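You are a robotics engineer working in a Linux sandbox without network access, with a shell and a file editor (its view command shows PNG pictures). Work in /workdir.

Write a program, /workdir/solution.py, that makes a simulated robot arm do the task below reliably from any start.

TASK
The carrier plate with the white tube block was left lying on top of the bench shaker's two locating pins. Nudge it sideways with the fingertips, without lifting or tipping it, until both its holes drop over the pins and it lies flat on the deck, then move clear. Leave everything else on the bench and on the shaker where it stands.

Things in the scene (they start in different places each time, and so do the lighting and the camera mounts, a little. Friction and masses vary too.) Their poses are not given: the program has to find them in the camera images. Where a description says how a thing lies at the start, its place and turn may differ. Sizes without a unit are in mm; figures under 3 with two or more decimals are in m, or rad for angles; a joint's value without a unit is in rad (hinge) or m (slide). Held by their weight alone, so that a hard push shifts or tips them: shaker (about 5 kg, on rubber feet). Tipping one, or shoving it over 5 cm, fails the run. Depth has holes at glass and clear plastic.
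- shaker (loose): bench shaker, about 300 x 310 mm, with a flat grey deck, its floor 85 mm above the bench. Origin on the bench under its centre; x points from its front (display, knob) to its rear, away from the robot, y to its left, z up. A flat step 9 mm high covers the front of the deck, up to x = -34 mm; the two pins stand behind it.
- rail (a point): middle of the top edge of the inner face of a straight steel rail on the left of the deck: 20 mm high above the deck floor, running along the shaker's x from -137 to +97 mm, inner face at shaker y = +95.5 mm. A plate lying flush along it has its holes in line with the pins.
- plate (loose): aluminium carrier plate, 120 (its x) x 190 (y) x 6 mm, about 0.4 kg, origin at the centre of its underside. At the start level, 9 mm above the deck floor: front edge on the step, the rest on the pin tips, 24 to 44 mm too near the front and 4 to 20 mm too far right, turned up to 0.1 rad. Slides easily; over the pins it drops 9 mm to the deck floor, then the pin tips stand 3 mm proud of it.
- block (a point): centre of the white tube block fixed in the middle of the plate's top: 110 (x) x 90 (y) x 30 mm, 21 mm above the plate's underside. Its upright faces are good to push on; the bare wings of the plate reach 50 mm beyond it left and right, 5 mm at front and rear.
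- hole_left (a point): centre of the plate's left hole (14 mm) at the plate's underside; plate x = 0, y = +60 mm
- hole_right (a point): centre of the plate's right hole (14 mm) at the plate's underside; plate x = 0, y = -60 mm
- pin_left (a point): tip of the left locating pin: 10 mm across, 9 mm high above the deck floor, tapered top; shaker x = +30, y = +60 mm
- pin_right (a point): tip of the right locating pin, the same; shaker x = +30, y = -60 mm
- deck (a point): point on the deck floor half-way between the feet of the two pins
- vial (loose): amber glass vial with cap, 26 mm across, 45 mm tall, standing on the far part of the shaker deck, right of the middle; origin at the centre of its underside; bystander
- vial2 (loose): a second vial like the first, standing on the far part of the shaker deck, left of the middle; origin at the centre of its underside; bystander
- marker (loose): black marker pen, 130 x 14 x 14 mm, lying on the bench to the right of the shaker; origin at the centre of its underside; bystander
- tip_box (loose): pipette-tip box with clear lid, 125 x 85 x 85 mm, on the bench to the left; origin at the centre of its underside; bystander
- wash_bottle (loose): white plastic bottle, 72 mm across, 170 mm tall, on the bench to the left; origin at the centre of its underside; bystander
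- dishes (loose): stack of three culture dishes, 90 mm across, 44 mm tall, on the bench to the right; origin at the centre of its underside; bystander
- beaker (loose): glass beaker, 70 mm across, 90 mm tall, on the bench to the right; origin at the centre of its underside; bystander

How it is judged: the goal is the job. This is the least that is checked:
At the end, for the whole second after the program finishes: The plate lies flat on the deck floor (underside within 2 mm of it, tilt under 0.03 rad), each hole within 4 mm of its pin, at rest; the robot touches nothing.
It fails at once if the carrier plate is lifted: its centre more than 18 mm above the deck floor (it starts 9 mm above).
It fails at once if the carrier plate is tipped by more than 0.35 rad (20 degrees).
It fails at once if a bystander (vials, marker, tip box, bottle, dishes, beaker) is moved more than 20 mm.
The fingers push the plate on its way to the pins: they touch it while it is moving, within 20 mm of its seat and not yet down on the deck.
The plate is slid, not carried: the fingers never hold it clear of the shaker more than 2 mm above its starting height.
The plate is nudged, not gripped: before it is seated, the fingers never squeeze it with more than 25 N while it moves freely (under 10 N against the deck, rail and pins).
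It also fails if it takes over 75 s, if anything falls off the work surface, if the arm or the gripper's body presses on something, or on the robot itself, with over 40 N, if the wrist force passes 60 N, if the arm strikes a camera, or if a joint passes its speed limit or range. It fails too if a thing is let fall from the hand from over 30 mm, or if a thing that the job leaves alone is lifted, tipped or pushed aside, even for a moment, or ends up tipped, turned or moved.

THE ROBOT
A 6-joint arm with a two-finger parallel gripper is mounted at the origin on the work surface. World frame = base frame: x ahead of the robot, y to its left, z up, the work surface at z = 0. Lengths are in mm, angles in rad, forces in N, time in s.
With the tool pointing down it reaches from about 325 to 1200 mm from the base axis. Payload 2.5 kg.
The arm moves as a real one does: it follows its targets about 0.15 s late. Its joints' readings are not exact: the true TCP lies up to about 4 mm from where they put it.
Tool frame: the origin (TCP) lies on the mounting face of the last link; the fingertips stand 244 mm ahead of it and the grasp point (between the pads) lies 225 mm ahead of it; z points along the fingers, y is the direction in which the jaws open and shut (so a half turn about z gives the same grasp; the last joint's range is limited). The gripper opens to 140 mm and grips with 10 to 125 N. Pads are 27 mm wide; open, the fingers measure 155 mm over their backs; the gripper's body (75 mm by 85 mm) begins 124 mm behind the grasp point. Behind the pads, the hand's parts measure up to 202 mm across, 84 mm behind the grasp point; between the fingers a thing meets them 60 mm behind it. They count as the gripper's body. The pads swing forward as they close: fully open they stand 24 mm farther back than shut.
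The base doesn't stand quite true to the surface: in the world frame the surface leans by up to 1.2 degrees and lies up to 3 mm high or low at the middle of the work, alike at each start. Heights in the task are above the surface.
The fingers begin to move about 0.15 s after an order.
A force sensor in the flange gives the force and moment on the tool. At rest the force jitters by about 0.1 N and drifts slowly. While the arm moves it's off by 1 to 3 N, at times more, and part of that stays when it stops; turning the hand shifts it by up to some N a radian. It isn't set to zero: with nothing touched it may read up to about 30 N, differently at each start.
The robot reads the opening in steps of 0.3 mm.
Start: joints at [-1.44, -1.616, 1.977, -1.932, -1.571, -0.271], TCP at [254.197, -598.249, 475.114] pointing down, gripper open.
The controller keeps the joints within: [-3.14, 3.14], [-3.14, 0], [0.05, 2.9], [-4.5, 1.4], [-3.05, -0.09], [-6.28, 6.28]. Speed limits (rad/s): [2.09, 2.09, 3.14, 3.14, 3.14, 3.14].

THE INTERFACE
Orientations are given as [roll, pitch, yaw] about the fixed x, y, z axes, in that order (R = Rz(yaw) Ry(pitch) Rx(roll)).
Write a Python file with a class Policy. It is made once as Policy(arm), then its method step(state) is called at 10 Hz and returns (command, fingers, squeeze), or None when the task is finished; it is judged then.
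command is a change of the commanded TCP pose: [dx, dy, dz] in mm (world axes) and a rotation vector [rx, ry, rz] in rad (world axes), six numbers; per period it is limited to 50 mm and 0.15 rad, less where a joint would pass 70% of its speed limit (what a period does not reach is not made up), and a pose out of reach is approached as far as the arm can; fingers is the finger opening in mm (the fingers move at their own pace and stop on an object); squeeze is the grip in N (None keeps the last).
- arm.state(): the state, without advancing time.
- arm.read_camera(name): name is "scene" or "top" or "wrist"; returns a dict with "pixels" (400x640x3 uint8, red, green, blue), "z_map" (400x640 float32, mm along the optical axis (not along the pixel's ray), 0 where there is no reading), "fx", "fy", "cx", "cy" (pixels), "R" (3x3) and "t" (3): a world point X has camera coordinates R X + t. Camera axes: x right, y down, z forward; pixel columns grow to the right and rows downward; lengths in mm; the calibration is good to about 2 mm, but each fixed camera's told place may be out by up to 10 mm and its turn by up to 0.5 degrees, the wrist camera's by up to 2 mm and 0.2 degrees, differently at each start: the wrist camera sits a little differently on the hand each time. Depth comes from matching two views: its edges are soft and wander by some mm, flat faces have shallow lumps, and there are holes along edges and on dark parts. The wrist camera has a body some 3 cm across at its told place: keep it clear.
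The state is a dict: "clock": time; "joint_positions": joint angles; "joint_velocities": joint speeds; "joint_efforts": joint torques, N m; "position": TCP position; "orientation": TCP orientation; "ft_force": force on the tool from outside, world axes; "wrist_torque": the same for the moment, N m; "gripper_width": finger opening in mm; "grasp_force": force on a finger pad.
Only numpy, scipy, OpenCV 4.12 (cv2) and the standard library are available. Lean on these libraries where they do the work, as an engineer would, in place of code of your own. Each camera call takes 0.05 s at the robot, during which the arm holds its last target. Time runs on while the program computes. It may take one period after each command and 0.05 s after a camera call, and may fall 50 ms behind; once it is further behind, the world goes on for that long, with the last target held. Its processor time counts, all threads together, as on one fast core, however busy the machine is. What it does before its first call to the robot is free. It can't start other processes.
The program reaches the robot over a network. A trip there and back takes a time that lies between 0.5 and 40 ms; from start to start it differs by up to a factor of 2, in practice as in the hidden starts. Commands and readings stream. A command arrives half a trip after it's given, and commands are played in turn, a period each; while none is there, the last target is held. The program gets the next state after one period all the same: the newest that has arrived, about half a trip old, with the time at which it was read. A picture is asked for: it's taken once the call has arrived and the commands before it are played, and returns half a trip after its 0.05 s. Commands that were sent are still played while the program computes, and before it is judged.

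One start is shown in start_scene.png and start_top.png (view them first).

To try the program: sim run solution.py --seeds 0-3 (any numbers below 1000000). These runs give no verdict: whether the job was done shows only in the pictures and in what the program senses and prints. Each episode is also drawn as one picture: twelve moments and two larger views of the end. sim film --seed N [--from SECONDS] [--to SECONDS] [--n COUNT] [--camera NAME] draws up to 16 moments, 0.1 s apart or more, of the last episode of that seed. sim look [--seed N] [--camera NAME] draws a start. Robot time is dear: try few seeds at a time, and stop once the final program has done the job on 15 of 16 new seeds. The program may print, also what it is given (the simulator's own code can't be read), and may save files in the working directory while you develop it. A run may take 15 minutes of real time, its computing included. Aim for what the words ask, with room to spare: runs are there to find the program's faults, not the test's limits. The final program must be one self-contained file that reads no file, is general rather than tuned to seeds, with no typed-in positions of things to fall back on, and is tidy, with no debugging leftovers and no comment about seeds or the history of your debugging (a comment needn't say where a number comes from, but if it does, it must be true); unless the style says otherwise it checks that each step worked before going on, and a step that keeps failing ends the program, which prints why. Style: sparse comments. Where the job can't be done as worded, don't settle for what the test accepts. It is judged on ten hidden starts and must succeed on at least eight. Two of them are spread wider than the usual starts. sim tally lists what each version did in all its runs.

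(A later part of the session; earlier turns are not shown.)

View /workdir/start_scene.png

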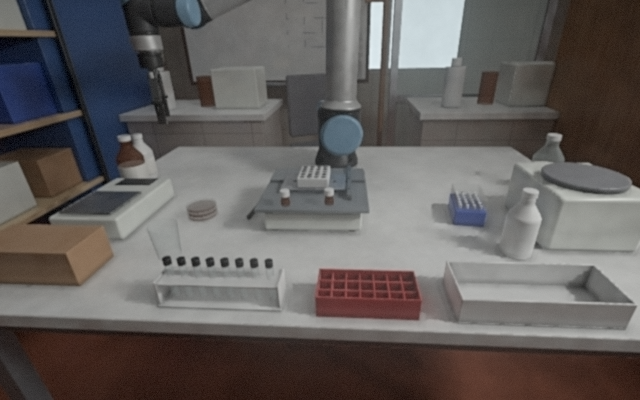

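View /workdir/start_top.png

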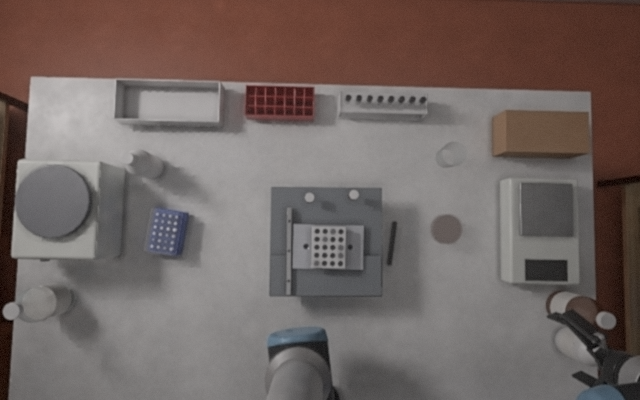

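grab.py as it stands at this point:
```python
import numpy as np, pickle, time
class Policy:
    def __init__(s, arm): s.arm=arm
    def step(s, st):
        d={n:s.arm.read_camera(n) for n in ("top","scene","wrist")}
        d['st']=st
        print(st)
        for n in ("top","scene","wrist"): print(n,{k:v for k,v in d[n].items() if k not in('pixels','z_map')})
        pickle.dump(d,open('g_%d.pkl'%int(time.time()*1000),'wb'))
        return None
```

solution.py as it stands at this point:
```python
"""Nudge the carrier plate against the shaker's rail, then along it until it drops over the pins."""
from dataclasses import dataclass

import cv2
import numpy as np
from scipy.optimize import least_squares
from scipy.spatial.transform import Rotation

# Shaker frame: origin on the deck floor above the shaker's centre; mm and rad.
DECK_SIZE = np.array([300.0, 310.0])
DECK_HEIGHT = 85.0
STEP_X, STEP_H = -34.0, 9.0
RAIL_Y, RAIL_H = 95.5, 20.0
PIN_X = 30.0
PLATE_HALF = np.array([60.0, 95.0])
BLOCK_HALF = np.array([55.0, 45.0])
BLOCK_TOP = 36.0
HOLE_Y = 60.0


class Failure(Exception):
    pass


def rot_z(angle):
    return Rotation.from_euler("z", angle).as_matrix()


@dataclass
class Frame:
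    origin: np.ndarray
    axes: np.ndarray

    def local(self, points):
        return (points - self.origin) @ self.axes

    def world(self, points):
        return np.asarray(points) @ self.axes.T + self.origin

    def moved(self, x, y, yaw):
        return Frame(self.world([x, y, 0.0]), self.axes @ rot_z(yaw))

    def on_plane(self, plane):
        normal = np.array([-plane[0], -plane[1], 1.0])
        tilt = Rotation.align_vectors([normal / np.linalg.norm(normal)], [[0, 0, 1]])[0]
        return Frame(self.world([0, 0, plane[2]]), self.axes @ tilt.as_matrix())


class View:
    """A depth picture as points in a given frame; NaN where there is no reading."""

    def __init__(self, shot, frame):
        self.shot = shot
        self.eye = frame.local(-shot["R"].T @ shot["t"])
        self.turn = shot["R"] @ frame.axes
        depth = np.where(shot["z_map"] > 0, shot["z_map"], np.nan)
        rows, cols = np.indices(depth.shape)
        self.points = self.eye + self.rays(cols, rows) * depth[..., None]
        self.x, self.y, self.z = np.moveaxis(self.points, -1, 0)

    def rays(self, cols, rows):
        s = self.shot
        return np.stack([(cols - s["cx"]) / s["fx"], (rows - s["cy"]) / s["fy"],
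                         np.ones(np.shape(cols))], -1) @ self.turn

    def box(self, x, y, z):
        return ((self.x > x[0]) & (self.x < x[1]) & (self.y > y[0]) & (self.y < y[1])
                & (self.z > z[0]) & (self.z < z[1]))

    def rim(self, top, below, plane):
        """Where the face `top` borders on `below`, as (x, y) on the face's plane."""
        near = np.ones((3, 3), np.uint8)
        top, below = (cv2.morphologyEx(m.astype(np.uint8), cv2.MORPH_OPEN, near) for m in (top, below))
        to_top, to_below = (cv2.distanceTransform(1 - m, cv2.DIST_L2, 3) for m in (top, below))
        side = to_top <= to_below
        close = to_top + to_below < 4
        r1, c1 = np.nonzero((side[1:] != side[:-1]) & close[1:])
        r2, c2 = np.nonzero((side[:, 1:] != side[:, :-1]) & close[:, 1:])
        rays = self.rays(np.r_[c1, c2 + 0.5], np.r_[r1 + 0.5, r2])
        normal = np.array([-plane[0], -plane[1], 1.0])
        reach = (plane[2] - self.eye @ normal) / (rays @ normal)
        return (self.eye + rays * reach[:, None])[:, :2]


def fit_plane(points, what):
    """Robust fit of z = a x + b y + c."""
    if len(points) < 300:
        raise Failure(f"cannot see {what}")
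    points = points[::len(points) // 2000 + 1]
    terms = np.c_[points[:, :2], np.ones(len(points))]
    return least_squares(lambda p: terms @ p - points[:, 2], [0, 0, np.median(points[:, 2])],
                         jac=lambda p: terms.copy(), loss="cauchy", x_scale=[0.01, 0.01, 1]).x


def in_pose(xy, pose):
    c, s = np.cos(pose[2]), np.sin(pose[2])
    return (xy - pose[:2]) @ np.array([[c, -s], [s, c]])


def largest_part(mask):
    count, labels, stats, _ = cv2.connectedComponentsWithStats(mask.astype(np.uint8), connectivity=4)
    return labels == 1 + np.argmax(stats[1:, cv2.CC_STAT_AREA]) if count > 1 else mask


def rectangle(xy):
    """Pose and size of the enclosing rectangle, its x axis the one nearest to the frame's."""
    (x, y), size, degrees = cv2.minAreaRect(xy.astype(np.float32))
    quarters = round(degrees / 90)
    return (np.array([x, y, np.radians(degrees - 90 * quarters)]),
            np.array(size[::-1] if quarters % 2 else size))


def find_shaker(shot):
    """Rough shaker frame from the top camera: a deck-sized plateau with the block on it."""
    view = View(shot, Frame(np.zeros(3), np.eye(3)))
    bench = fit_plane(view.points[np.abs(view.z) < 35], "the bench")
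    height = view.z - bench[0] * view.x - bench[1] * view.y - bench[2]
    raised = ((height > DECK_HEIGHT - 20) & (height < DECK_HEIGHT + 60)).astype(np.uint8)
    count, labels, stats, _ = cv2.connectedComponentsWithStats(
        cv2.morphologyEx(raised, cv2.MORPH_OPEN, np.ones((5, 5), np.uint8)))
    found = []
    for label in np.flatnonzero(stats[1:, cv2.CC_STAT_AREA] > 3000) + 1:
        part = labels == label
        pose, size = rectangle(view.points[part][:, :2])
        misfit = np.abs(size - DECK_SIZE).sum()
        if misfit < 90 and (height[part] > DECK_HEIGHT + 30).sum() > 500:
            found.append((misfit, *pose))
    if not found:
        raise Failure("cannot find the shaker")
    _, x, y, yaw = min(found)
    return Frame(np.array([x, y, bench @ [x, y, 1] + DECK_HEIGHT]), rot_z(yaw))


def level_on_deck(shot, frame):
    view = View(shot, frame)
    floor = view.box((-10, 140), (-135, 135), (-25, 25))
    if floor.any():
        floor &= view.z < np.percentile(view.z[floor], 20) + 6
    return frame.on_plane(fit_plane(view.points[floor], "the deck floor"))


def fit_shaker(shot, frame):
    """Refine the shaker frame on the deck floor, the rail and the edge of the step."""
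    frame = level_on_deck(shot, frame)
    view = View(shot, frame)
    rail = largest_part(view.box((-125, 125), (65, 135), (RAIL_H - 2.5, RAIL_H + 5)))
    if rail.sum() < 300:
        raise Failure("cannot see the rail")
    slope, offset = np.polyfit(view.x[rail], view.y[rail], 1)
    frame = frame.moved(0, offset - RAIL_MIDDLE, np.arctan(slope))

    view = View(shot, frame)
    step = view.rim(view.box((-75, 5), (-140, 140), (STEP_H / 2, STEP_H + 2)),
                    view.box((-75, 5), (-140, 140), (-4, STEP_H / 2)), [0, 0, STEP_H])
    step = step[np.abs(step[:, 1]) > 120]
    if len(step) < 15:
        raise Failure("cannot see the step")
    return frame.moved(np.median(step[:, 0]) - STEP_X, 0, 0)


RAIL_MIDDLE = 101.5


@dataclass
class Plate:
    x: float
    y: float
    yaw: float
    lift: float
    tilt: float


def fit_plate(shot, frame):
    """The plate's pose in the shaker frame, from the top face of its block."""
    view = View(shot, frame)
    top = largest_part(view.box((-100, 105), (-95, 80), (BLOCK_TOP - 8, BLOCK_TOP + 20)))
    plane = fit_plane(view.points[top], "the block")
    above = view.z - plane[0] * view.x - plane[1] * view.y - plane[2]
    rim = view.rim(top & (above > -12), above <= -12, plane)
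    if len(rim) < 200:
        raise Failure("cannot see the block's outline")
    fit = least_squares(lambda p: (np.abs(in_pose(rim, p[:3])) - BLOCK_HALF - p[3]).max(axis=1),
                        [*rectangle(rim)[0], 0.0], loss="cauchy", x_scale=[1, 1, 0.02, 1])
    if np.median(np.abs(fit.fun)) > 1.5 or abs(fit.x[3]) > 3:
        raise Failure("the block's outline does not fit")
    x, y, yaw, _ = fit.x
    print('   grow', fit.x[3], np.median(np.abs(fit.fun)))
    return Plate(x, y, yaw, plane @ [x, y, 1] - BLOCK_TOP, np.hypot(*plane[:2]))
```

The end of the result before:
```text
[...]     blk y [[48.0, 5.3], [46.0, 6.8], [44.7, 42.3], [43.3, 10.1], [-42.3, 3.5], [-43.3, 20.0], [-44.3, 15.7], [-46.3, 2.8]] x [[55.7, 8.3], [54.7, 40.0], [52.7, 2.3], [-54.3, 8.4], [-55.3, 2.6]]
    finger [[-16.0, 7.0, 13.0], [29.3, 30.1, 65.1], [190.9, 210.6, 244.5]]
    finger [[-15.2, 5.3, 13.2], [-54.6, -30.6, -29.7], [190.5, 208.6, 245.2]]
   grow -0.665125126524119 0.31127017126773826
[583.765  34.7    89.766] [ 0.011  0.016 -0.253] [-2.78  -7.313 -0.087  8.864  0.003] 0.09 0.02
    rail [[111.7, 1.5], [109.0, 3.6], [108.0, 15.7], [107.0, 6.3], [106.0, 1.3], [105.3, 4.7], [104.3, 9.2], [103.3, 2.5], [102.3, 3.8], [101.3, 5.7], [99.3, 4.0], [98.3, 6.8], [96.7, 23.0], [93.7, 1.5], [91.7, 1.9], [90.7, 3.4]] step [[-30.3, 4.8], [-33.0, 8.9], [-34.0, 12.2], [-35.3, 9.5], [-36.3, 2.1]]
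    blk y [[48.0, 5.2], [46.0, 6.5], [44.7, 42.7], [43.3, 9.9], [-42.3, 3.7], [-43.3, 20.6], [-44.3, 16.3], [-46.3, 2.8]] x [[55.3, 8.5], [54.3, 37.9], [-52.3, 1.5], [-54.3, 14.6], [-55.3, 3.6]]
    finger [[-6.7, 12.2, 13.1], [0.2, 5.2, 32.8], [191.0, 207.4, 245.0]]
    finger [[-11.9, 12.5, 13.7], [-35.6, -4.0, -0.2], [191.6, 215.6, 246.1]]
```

```bash
cd /workdir; python3 - <<'E'
s=open('solution.py').read()
s=s.replace("RAIL_MIDDLE = 101.5\n\n\n","")
s=s.replace("RAIL_Y, RAIL_H = 95.5, 20.0\n","RAIL_H = 20.0\nRAIL_TOP_Y = 100.9  # middle of the rail's top as the wrist depth shows it\nFLUSH_Y = 0.5\n")
s=s.replace("RAIL_MIDDLE","RAIL_TOP_Y").replace("PLATE_HALF = np.array([60.0, 95.0])\n","")
s=s.replace("view.box((-125, 125), (65, 135), (RAIL_H - 2.5","view.box((-85, 125), (65, 135), (RAIL_H - 2.5")
s=s.replace("HOLE_Y = 60.0\n","""HOLE_Y = 60.0

FINGER_LENGTH = 244.0
PAD_HALF = 13.5
OPEN, STRADDLE, FORK = 140.0, 120.0, 56.0
TIP_SETBACK = {OPEN: 24.0, STRADDLE: 16.0, FORK: 3.0}
TOOL_DOWN = np.diag([1.0, -1.0, -1.0])
PUSH_H, CLEAR_H = 23.0, 70.0  # fingertip heights above the deck floor
LOOK_AT = (-50.0, 0.0, 125.0)
FORCE_LIMIT = 7.0
PERIOD = 0.1
MAX_PUSHES = 6
LAST_PUSH_TIME = 58.0
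""")
s=s[:s.index("@dataclass\nclass Plate")]+'''@dataclass
class Plate:
    x: float
    y: float
    yaw: float
    lift: float
    tilt: float

    @property
    def seated(self):
        miss = np.hypot(abs(self.x - PIN_X) + HOLE_Y * abs(self.yaw), self.y)
        return abs(self.lift) < 1.5 and self.tilt < 0.02 and miss < 4.0

    @property
    def in_line(self):
        return abs(self.y) < 1.5 and abs(self.yaw) < 0.03

    def __str__(self):
        return (f"x {self.x - PIN_X:+.1f}, y {self.y:+.1f} mm from its seat, turn {self.yaw:+.3f}, "
                f"{self.lift:.1f} mm up, tilt {self.tilt:.3f}")


def fit_plate(shot, frame):
    """The plate's pose in the shaker frame, from the top face of its block."""
    view = View(shot, frame)
    top = largest_part(view.box((-100, 105), (-95, 80), (BLOCK_TOP - 8, BLOCK_TOP + 20)))
    plane = fit_plane(view.points[top], "the block")
    above = view.z - plane[0] * view.x - plane[1] * view.y - plane[2]
    rim = view.rim(top & (above > -12), above <= -12, plane)
    if len(rim) < 200:
        raise Failure("cannot see the block's outline")

    def off_outline(p):
        return (np.abs(in_pose(rim, p[:3])) - BLOCK_HALF - p[3]).max(axis=1)

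    guess = [np.median(view.x[top]), np.median(view.y[top]), 0.0, 0.0]
    for scale in (3.0, 0.7):
        fit = least_squares(off_outline, guess, loss="cauchy", f_scale=scale, x_scale=[1, 1, 0.02, 1])
        guess = fit.x
    x, y, yaw, swell = fit.x
    if np.median(np.abs(fit.fun)) > 1.5 or abs(swell) > 3:
        raise Failure("the block's outline does not fit")
    return Plate(x, y, yaw, plane @ [x, y, 1] - BLOCK_TOP, np.hypot(*plane[:2]))


class Policy:
    def __init__(self, arm):
        self.arm = arm
        self.state = None
        self.frame = None
        self.opening = OPEN
        self.script = self.run()

    def step(self, state):
        self.state = state
        command = next(self.script, None)
        return None if command is None else (command, self.opening, 20.0)

    def run(self):
        try:
            self.frame = yield from self.measure("top", find_shaker)
            yield from self.travel()
            yield from self.seat_plate()
        except Failure as failure:
            print(f"Stopped: {failure}")
        yield from self.shift([0, 0, 100], 150)

    def seat_plate(self):
        plate = yield from self.look()
        for _ in range(MAX_PUSHES):
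            if plate.seated or self.state["clock"] > LAST_PUSH_TIME:
                break
            if not plate.in_line:
                yield from self.push_to_rail(plate)
            elif plate.x < PIN_X + 2:
                yield from self.push_to_pins(plate)
            else:
                raise Failure(f"the plate has passed the pins: {plate}")
            plate = yield from self.look()
        if not plate.seated:
            raise Failure(f"the plate would not seat: {plate}")
        print("The plate is seated.")

    def push_to_rail(self, plate):
        """With the open hand astride the block, the right pad pushes it left."""
        touch = np.array([plate.x, plate.y - BLOCK_HALF[1] + STRADDLE / 2, PUSH_H])
        yield from self.push(plate, STRADDLE, touch, np.array([0.0, 1.0, 0.0]),
                             lambda p: np.array([0.0, FLUSH_Y - p.y, 0.0]))

    def push_to_pins(self, plate):
        """Two spread fingertips on the block's front face keep it square to the rail."""
        touch = np.array([plate.x - BLOCK_HALF[0] - PAD_HALF, plate.y, PUSH_H])

        def remainder(p):
            ahead = PIN_X - p.x
            return np.array([ahead, np.clip(-p.y, 0.0, 0.2 * abs(ahead)), 0.0])

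        yield from self.push(plate, FORK, touch, np.array([1.0, 0.0, 0.0]), remainder)

    def push(self, plate, opening, touch, direction, remainder):
        """Push most of the way, measure what is left with the fingers in touch, then creep."""
        start = touch - 11.0 * direction
        self.opening = opening
        yield from self.move_tips([*start[:2], CLEAR_H], 120)
        yield from self.await_fingers()
        free = yield from self.guarded([0, 0, PUSH_H - CLEAR_H], 35)
        if free:
            stroke = touch + remainder(plate) - 4.0 * direction - start
            free = yield from self.guarded(stroke, 14)
            for _ in range(3):
                if not free:
                    break
                plate = yield from self.measure("wrist", fit_plate, self.frame)
                print('  touch', plate)
                left = remainder(plate)
                if plate.seated or left @ direction < 0.7:
                    break
                free = yield from self.guarded(left * min(1.0, 8.0 / np.linalg.norm(left)), 3)
            yield from self.shift(self.frame.axes @ direction * -6.0, 20)
        yield from self.move_tips([*self.tips()[:2], CLEAR_H], 100)

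    def look(self):
        self.opening = OPEN
        yield from self.move_tips(LOOK_AT, 150)
        yield from self.await_fingers()
        self.frame, plate = yield from self.measure("wrist", fit_scene, self.frame)
        print(f"{self.state['clock']:.1f} s: plate {plate}")
        print('  frame', self.frame.origin.round(2), Rotation.from_matrix(self.frame.axes).as_euler('xyz').round(4))
        return plate

    def measure(self, camera, fit, *args):
        for tries_left in (2, 1, 0):
            try:
                shot = self.arm.read_camera(camera)
                import pickle, os; pickle.dump((shot, args and (args[0].origin, args[0].axes), fit.__name__), open('d/%d_%05.1f.pkl' % (os.getpid(), self.state['clock']), 'wb'))
                result = fit(shot, *args)
            except Failure:
                if not tries_left:
                    raise
                yield np.zeros(6)
            else:
                yield np.zeros(6)
                return result

    def travel(self):
        yield from self.shift([0, 0, 70], 200)
        height = self.state["position"][2] - FINGER_LENGTH - self.frame.origin[2]
        yield from self.move_tips([*LOOK_AT[:2], height], 350)

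    def tip_offset(self):
        return np.array([0.0, 0.0, FINGER_LENGTH - TIP_SETBACK[self.opening]])

    def tips(self):
        return self.frame.local(self.state["position"]) - self.tip_offset()

    def move_tips(self, point, speed):
        """Bring the fingertips to a point of the shaker frame, the hand square to the deck."""
        now = Rotation.from_euler("xyz", self.state["orientation"])
        turn = (Rotation.from_matrix(self.frame.axes @ TOOL_DOWN) * now.inv()).as_rotvec()
        goal = self.frame.world(point + self.tip_offset())
        yield from self.shift(goal - self.state["position"], speed, turn)
        if np.linalg.norm(goal - self.state["position"]) > 3.0:
            raise Failure("the arm did not reach its goal")

    def shift(self, offset, speed, turn=(0.0, 0.0, 0.0)):
        duration = max(np.linalg.norm(offset) / speed, np.linalg.norm(turn) / 0.7)
        steps = int(duration / PERIOD * np.pi / 2) + 3
        for share in np.diff(-np.cos(np.linspace(0, np.pi, steps + 1))) / 2:
            yield np.r_[offset, turn] * share
        yield from self.settle()

    def guarded(self, offset, speed):
        """Move by an offset in the shaker frame; False if a force stopped the move."""
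        offset = self.frame.axes @ offset
        rest = np.array(self.state["ft_force"])
        steps = int(np.linalg.norm(offset) / speed / PERIOD) + 1
        log = []
        for i in range(steps + 3):
            yield np.r_[offset / steps if i < steps else np.zeros(3), 0, 0, 0]
            log.append((self.state["ft_force"] - rest) @ self.frame.axes)
            if np.linalg.norm(self.state["ft_force"] - rest) > FORCE_LIMIT:
                print('  STOP', np.round(log, 1).T.tolist(), self.tips())
                yield np.r_[-2.0 * offset / steps, 0, 0, 0]
                yield from self.settle()
                return False
        print('  ok', np.round(offset @ self.frame.axes, 1), np.round(log @ (offset @ self.frame.axes) / np.linalg.norm(offset), 1).tolist(), np.abs(log).max(0).round(1))
        return True

    def settle(self):
        for i in range(12):
            yield np.zeros(6)
            if i >= 2 and np.abs(self.state["joint_velocities"]).max() < 0.005:
                return

    def await_fingers(self):
        for _ in range(25):
            if abs(self.state["gripper_width"] - self.opening) < 1.5:
                return
            yield np.zeros(6)
        raise Failure("the fingers did not reach their opening")
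'''
s=s.replace('''class Policy:''','''def fit_scene(shot, frame):
    frame = fit_shaker(shot, fit_shaker(shot, frame))
    return frame, fit_plate(shot, frame)


class Policy:''')
open('solution.py','w').write(s)
E
mkdir -p d; sim run solution.py --seeds 1-2
```

```text
seed 1: ran (30.2 s, 0.07 s of it while the program computed)
  peaks (forces smoothed over 0.04 s; joint_speed as a share of its limit): {'wrist_N': 2.28, 'joint_speed': 0.28}
  printed:
    7.0 s: plate x -38.4, y -13.1 mm from its seat, turn -0.019, 8.9 mm up, tilt 0.002
      frame [632.17   4.44  89.04] [0.0183 0.0091 0.2664]
      ok [  0.  -0. -47.] [-0.4, 0.1, 0.2, 0.2, -0.2, 0.3, 0.2, -0.4, 0.0, 0.6, 0.2, -0.3, -0.4, -0.6, 0.8, 0.8, 0.5] [0.7 0.6 0.8]
      ok [-0.  20.6  0. ] [-0.5, -0.5, -0.3, -0.1, -0.3, -0.4, -0.5, -1.0, -1.2, -0.7, -1.0, -1.1, -1.1, -1.3, -0.8, -1.1, -1.1, -1.0] [1.  1.3 0.8]
      touch x -38.1, y -1.6 mm from its seat, turn +0.001, 9.0 mm up, tilt 0.002
      ok [-0.   2.1  0. ] [0.3, 0.5, 0.5, 0.6, 0.7, 1.0, 0.9, 0.2, -0.4, -0.8] [0.5 1.  1. ]
      touch x -37.9, y +0.4 mm from its seat, turn -0.001, 9.0 mm up, tilt 0.003
    16.9 s: plate x -38.5, y +0.8 mm from its seat, turn -0.004, 9.0 mm up, tilt 0.002
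      frame [631.79   3.93  88.97] [0.0179 0.0074 0.2681]
      ok [  0.  -0. -47.] [-0.2, -0.2, -0.4, -0.1, 0.0, -0.1, 0.1, -0.1, -0.2, 0.2, -0.2, 0.1, 0.1, -0.3, 0.1, -0.1, -0.1] [0.9 1.  0.4]
      ok [45.5 -0.  -0. ] [0.0, 0.2, 0.2, 0.0, 0.2, 0.4, 0.6, 0.1, 0.1, -1.0, -1.1, -0.3, -0.7, -0.2, -0.4, -0.4, -0.8, -0.7, -1.0, -0.3, -1.1, -0.6, -0.4, -0.5, -0.4, -0.6, -0.8, -0.6, -0.4, -0.1, -0.0, -0.5, -0.6, 0.2, 0.0, 0.4] [1.1 0.8 1. ]
      touch x +2.0, y -0.3 mm from its seat, turn +0.002, 0.5 mm up, tilt 0.005
    Stopped: cannot see the rail
seed 2: ran (30.37 s, 0.11 s of it while the program computed)
  peaks (forces smoothed over 0.04 s; joint_speed as a share of its limit): {'wrist_N': 1.99, 'joint_speed': 0.31}
  printed:
    6.9 s: plate x -33.1, y -8.0 mm from its seat, turn -0.094, 8.9 mm up, tilt 0.003
      frame [584.41  35.31  89.81] [ 0.0106  0.014  -0.251 ]
      ok [ -0.  -0. -47.] [-0.8, -0.1, 0.1, 0.4, -0.5, -0.2, -0.5, -0.4, 0.3, -0.2, -0.5, -0.3, -0.6, -0.5, 0.4, 0.5, 0.1] [1.4 1.1 0.8]
      ok [ 0.  15.5  0. ] [-0.1, -0.3, -0.2, -0.2, -0.3, -0.6, 0.5, 0.0, -0.8, -1.7, -1.1, -1.4, -1.1, -2.1, -2.3] [0.8 2.3 0.8]
      touch x -32.9, y -2.4 mm from its seat, turn -0.069, 8.7 mm up, tilt 0.002
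      ok [0.  2.9 0. ] [0.4, 0.2, 0.3, 0.3, 0.7, 0.6, 0.5, 0.2, 0.3, 0.2, 0.5, 0.8, 0.3] [0.5 0.8 0.7]
      touch x -34.7, y -0.1 mm from its seat, turn -0.021, 8.8 mm up, tilt 0.001
    17.1 s: plate x -36.3, y -0.4 mm from its seat, turn -0.021, 8.9 mm up, tilt 0.001
      frame [584.45  35.06  89.76] [ 0.0105  0.0139 -0.2543]
      ok [ -0.  -0. -47.] [-0.4, 0.8, 0.8, 0.4, 0.4, 1.0, 1.1, 0.6, 0.3, 0.5, 1.3, 1.0, 0.5, 0.5, 1.1, 1.5, 1.3] [0.9 1.4 1.5]
      ok [43.3  0.4  0. ] [-0.2, -0.4, -0.2, -0.2, -0.5, -0.3, -0.1, -0.7, -0.7, -0.3, -1.5, -1.9, -1.7, -1.4, -1.5, -1.6, -1.4, -1.5, -1.2, -0.9, -1.3, -1.5, -1.4, -1.3, -1.8, -1.7, -1.8, -1.6, -1.8, -1.9, -1.8, -1.3, -0.7, -0.8] [1.9 1.4 1.8]
      touch x +1.3, y +0.1 mm from its seat, turn +0.009, -0.2 mm up, tilt 0.002
    Stopped: cannot see the rail
seed 1 drawn, picture: /workdir/pics/film_8_1.png
seed 2 drawn, picture: /workdir/pics/film_8_2.png
2 run
```

```bash
cd /workdir; ls d; cat > v3.py <<'E'
import pickle,sys
from solution import *
rows=[]
for f in sys.argv[1:]:
    c,a,n=pickle.load(open(f,'rb'));v=View(c,Frame(*a))
    h=cv2.applyColorMap(np.clip((np.nan_to_num(v.z)+10)*255/70,0,255).astype('u1'),cv2.COLORMAP_TURBO);h[c['z_map']==0]=0
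    rows.append(np.hstack([c['pixels'][...,::-1],h]))
cv2.imwrite('o.png',np.vstack(rows))
E
p=$(ls d | head -1 | cut -d_ -f1); l=($(ls d/${p}_*)); python3 v3.py ${l[2]} ${l[4]} ${l[5]} ${l[6]}
```

View /workdir/o.png

View /workdir/pics/film_8_1.png

```text
3814_000.0.pkl
3814_006.8.pkl
3814_011.9.pkl
3814_013.1.pkl
3814_016.7.pkl
3814_023.4.pkl
3814_026.9.pkl
3814_027.0.pkl
3814_027.2.pkl
3815_000.0.pkl
3815_006.7.pkl
3815_011.5.pkl
3815_013.0.pkl
3815_016.9.pkl
3815_023.4.pkl
3815_026.9.pkl
3815_027.1.pkl
3815_027.3.pkl
```

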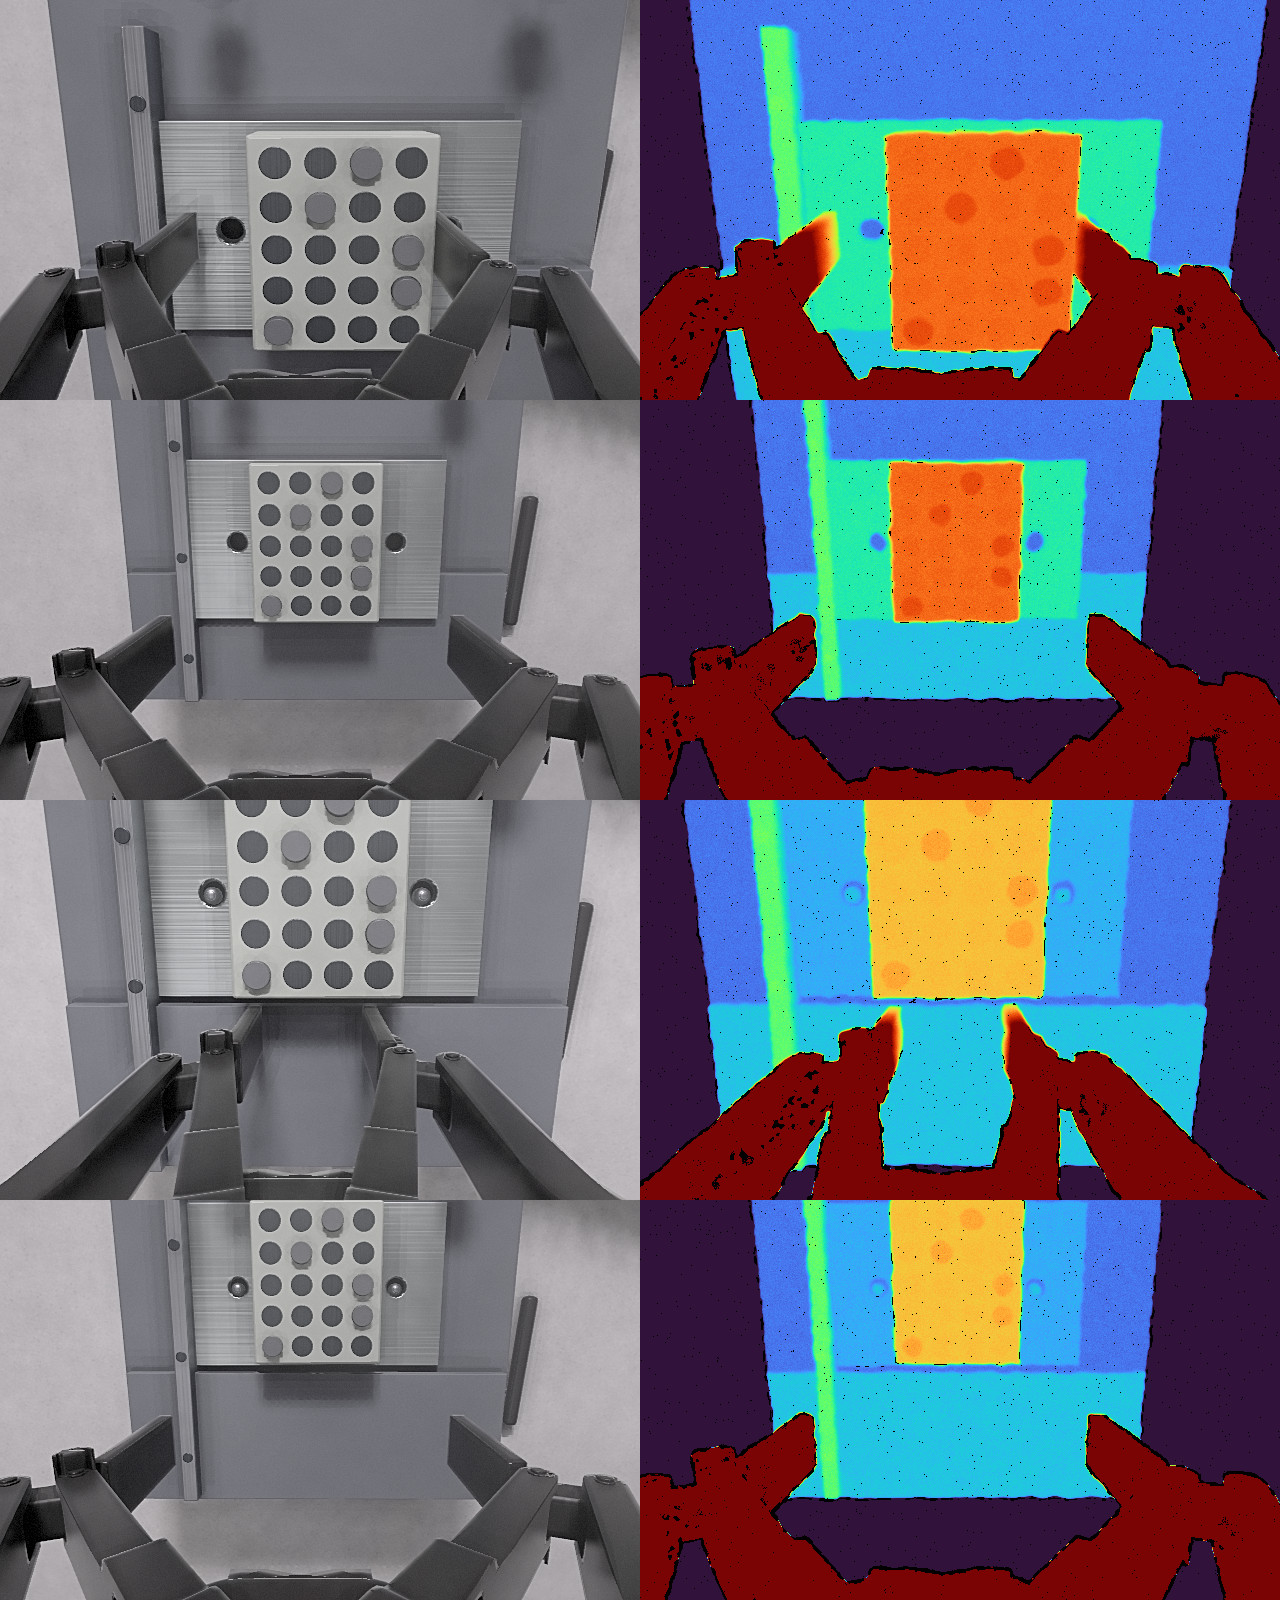

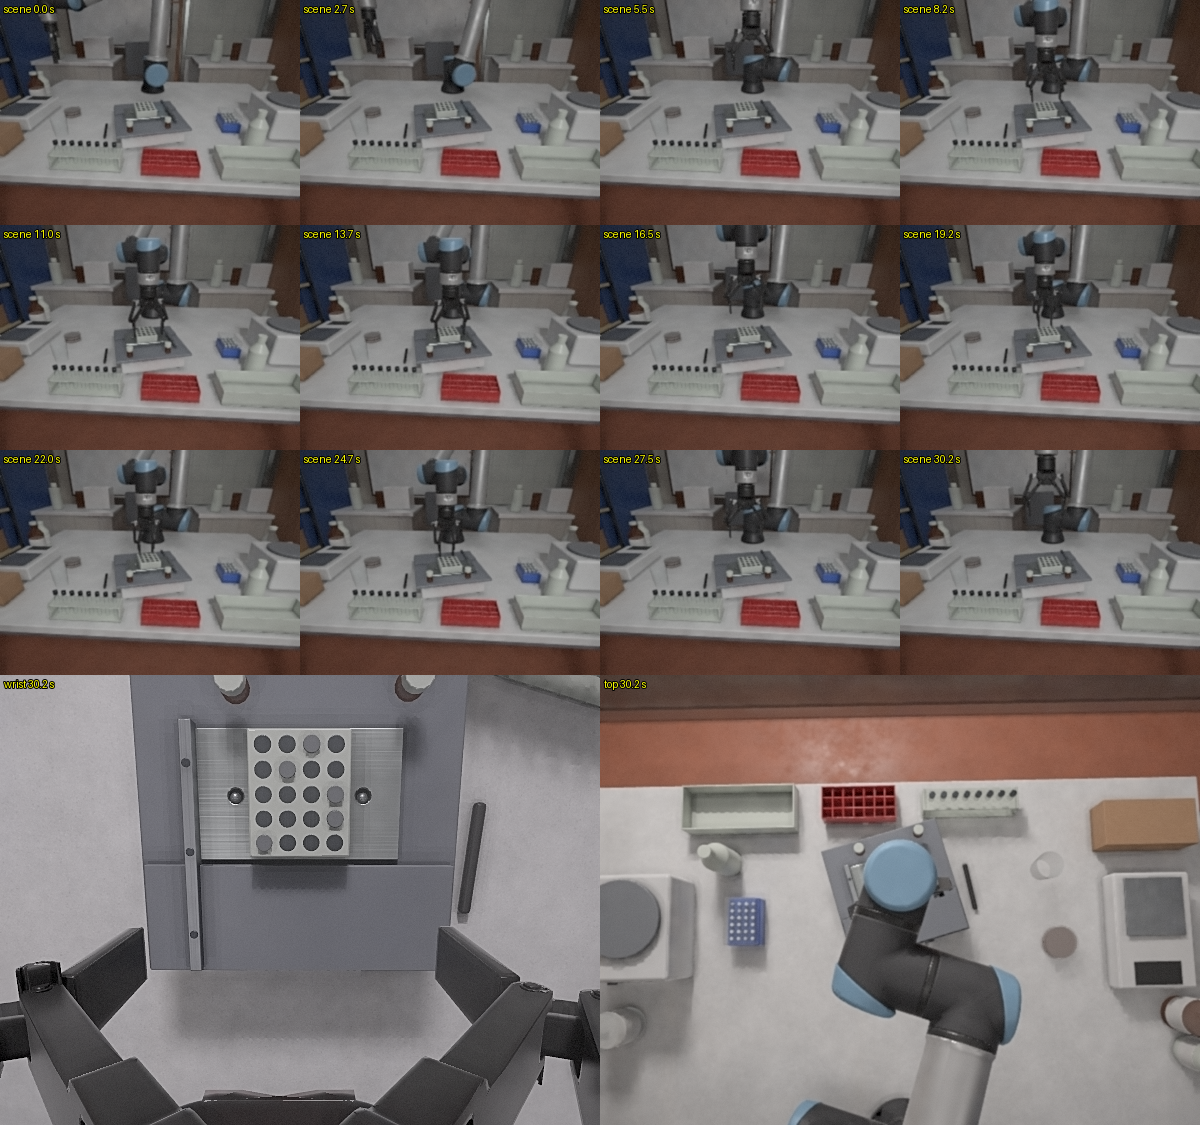

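```bash
cd /workdir; python3 - <<'E'
s=open('solution.py').read()
s=s.replace("""    floor = view.box((-10, 140), (-135, 135), (-25, 25))
""","""    seat = view.box((-60, 100), (-105, 115), (-25, 25))
    floor = view.box((-15, 140), (-145, 145), (-25, 25)) & ~seat
""")
s=s.replace("np.percentile(view.z[floor], 20) + 6","np.median(view.z[floor]) + 7")
s=s.replace("LOOK_AT = (-50.0, 0.0, 125.0)","LOOK_AT = (-35.0, 0.0, 150.0)").replace("miss < 4.0","miss < 5.0")
open('solution.py','w').write(s)
E
cat > t2.py <<'E'
import pickle,glob
from solution import *
np.set_printoptions(precision=3,suppress=True)
for f in sorted(glob.glob('d/*')):
    c,a,n=pickle.load(open(f,'rb'))
    if n=='fit_scene':
        F,p=fit_scene(c,Frame(*a));print(f,F.origin,Rotation.from_matrix(F.axes).as_euler('xyz'),p)
rng=np.random.default_rng(0)
for f in sorted(glob.glob('h_*.pkl')):
    d=pickle.load(open(f,'rb'));F0=find_shaker(d[0]);c=d[2];F,p=fit_scene(c,F0);e=[]
    for i in range(40):
        G=F.moved(*rng.uniform(-22,22,2),rng.uniform(-.06,.06));G=Frame(G.origin+[0,0,rng.uniform(-14,14)],Rotation.from_rotvec([*rng.uniform(-.02,.02,2),0]).as_matrix()@G.axes)
        try: H,q=fit_scene(c,G);e.append(np.abs([q.x-p.x,q.y-p.y,q.yaw-p.yaw,q.lift-p.lift]))
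        except Failure as x: print(x,F.local(G.origin))
    print(p,np.max(e,0))
E
python3 t2.py
```

```text
d/3814_006.8.pkl [632.126   4.422  88.831] [0.018 0.006 0.267] x -38.2, y -13.1 mm from its seat, turn -0.019, 9.1 mm up, tilt 0.002
d/3814_016.7.pkl [631.767   3.933  88.894] [0.018 0.007 0.268] x -38.5, y +0.8 mm from its seat, turn -0.004, 9.1 mm up, tilt 0.001
d/3814_026.9.pkl [632.285   4.117  88.78 ] [0.018 0.005 0.266] x +0.8, y -0.3 mm from its seat, turn +0.002, 0.1 mm up, tilt 0.002
d/3814_027.0.pkl [632.387   4.173  88.89 ] [0.018 0.005 0.267] x +0.7, y -0.5 mm from its seat, turn +0.002, 0.0 mm up, tilt 0.002
d/3814_027.2.pkl [632.193   4.263  88.894] [0.018 0.006 0.266] x +0.7, y -0.4 mm from its seat, turn +0.002, 0.1 mm up, tilt 0.001
d/3815_006.7.pkl [584.389  35.314  89.684] [ 0.011  0.013 -0.251] x -33.1, y -8.0 mm from its seat, turn -0.094, 9.1 mm up, tilt 0.001
d/3815_016.9.pkl [584.435  35.056  89.666] [ 0.01   0.013 -0.254] x -36.2, y -0.4 mm from its seat, turn -0.020, 9.1 mm up, tilt 0.001
d/3815_026.9.pkl [584.306  35.06   89.683] [ 0.011  0.013 -0.254] x +0.7, y -0.1 mm from its seat, turn +0.006, 0.1 mm up, tilt 0.000
d/3815_027.1.pkl [584.249  35.173  89.68 ] [ 0.01   0.013 -0.256] x +0.7, y -0.0 mm from its seat, turn +0.002, 0.1 mm up, tilt 0.003
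d/3815_027.3.pkl [584.543  35.051  89.68 ] [ 0.011  0.013 -0.253] x +0.5, y -0.1 mm from its seat, turn +0.004, 0.1 mm up, tilt 0.001
x -43.9, y -11.9 mm from its seat, turn -0.079, 8.9 mm up, tilt 0.003 [0.189 0.032 0.    0.096]
x -38.3, y -13.0 mm from its seat, turn -0.018, 9.1 mm up, tilt 0.001 [0.322 0.026 0.    0.123]
x -33.1, y -7.9 mm from its seat, turn -0.092, 9.0 mm up, tilt 0.002 [0.082 0.021 0.    0.098]
```

```bash
cd /workdir; python3 - <<'E'
s=open('solution.py').read()
s=''.join(l for l in s.splitlines(True) if not any(k in l for k in ("print('  ","import pickle","log = []","log.append")))
s=s.replace("""                shot = self.arm.read_camera(camera)
                result = fit(shot, *args)
""","""                result = fit(self.arm.read_camera(camera), *args)
""")
a=s.index("        free = yield from self.guarded([0, 0, PUSH_H");b=s.index("    def look(self)")
s=s[:a]+'''        if (yield from self.guarded([0, 0, PUSH_H - CLEAR_H], 35)):
            if (yield from self.guarded(touch + remainder(plate) - 4.0 * direction - start, 14)):
                yield from self.creep(direction, remainder)
            yield from self.shift(-6.0 * self.frame.axes @ direction, 20)
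        yield from self.move_tips([*self.tips()[:2], CLEAR_H], 100)

    def creep(self, direction, remainder):
        for _ in range(3):
            try:
                plate = yield from self.measure("wrist", fit_plate, self.frame)
            except Failure as failure:
                print(f"Backing off: {failure}")
                return
            left = remainder(plate)
            if plate.seated or left @ direction < 0.7:
                return
            if not (yield from self.guarded(left * min(1.0, 8.0 / np.linalg.norm(left)), 3)):
                return

'''+s[b:]
s=s.replace("""FORCE_LIMIT:
""","""FORCE_LIMIT:
                print("Backing off: the fingers met resistance")
""")
s=s.replace("""    frame = fit_shaker(shot, fit_shaker(shot, frame))
""","""    for _ in range(2):
        frame = fit_shaker(shot, frame)
""")
open('solution.py','w').write(s)
E
sim run solution.py --seeds 10-13
```

```text
seed 10: ran (30.13 s, 0.17 s of it while the program computed)
  peaks (forces smoothed over 0.04 s; joint_speed as a share of its limit): {'wrist_N': 0.99, 'joint_speed': 0.28}
  printed:
    6.2 s: plate x -35.0, y -17.5 mm from its seat, turn +0.066, 9.0 mm up, tilt 0.002
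    16.8 s: plate x -31.8, y +0.2 mm from its seat, turn +0.007, 9.0 mm up, tilt 0.001
    27.1 s: plate x +0.5, y +0.3 mm from its seat, turn +0.001, 0.0 mm up, tilt 0.002
    The plate is seated.
seed 11: ran (30.33 s, 0.16 s of it while the program computed)
  peaks (forces smoothed over 0.04 s; joint_speed as a share of its limit): {'wrist_N': 1.68, 'joint_speed': 0.27}
  printed:
    6.0 s: plate x -41.8, y -5.1 mm from its seat, turn -0.069, 9.0 mm up, tilt 0.002
    16.2 s: plate x -44.4, y -0.4 mm from its seat, turn -0.019, 9.0 mm up, tilt 0.001
    27.4 s: plate x +0.6, y -0.2 mm from its seat, turn +0.001, 0.1 mm up, tilt 0.002
    The plate is seated.
seed 12: ran (31.32 s, 0.17 s of it while the program computed)
  peaks (forces smoothed over 0.04 s; joint_speed as a share of its limit): {'wrist_N': 1.42, 'joint_speed': 0.31}
  printed:
    6.5 s: plate x -38.4, y -16.1 mm from its seat, turn -0.076, 9.1 mm up, tilt 0.001
    17.3 s: plate x -41.5, y +0.0 mm from its seat, turn -0.002, 9.1 mm up, tilt 0.001
    28.4 s: plate x -0.4, y -0.5 mm from its seat, turn +0.005, 0.1 mm up, tilt 0.001
    The plate is seated.
seed 13: ran (32.22 s, 0.18 s of it while the program computed)
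  peaks (forces smoothed over 0.04 s; joint_speed as a share of its limit): {'wrist_N': 1.85, 'joint_speed': 0.31}
  printed:
    6.7 s: plate x -43.2, y -3.9 mm from its seat, turn -0.098, 8.9 mm up, tilt 0.001
    17.6 s: plate x -46.5, y -0.1 mm from its seat, turn -0.019, 9.0 mm up, tilt 0.002
    29.2 s: plate x +0.8, y +0.1 mm from its seat, turn -0.001, -0.1 mm up, tilt 0.001
    The plate is seated.
seed 10 drawn, picture: /workdir/pics/film_12_10.png
seed 11 drawn, picture: /workdir/pics/film_12_11.png
seed 12 drawn, picture: /workdir/pics/film_12_12.png
seed 13 drawn, picture: /workdir/pics/film_12_13.png
4 run
```

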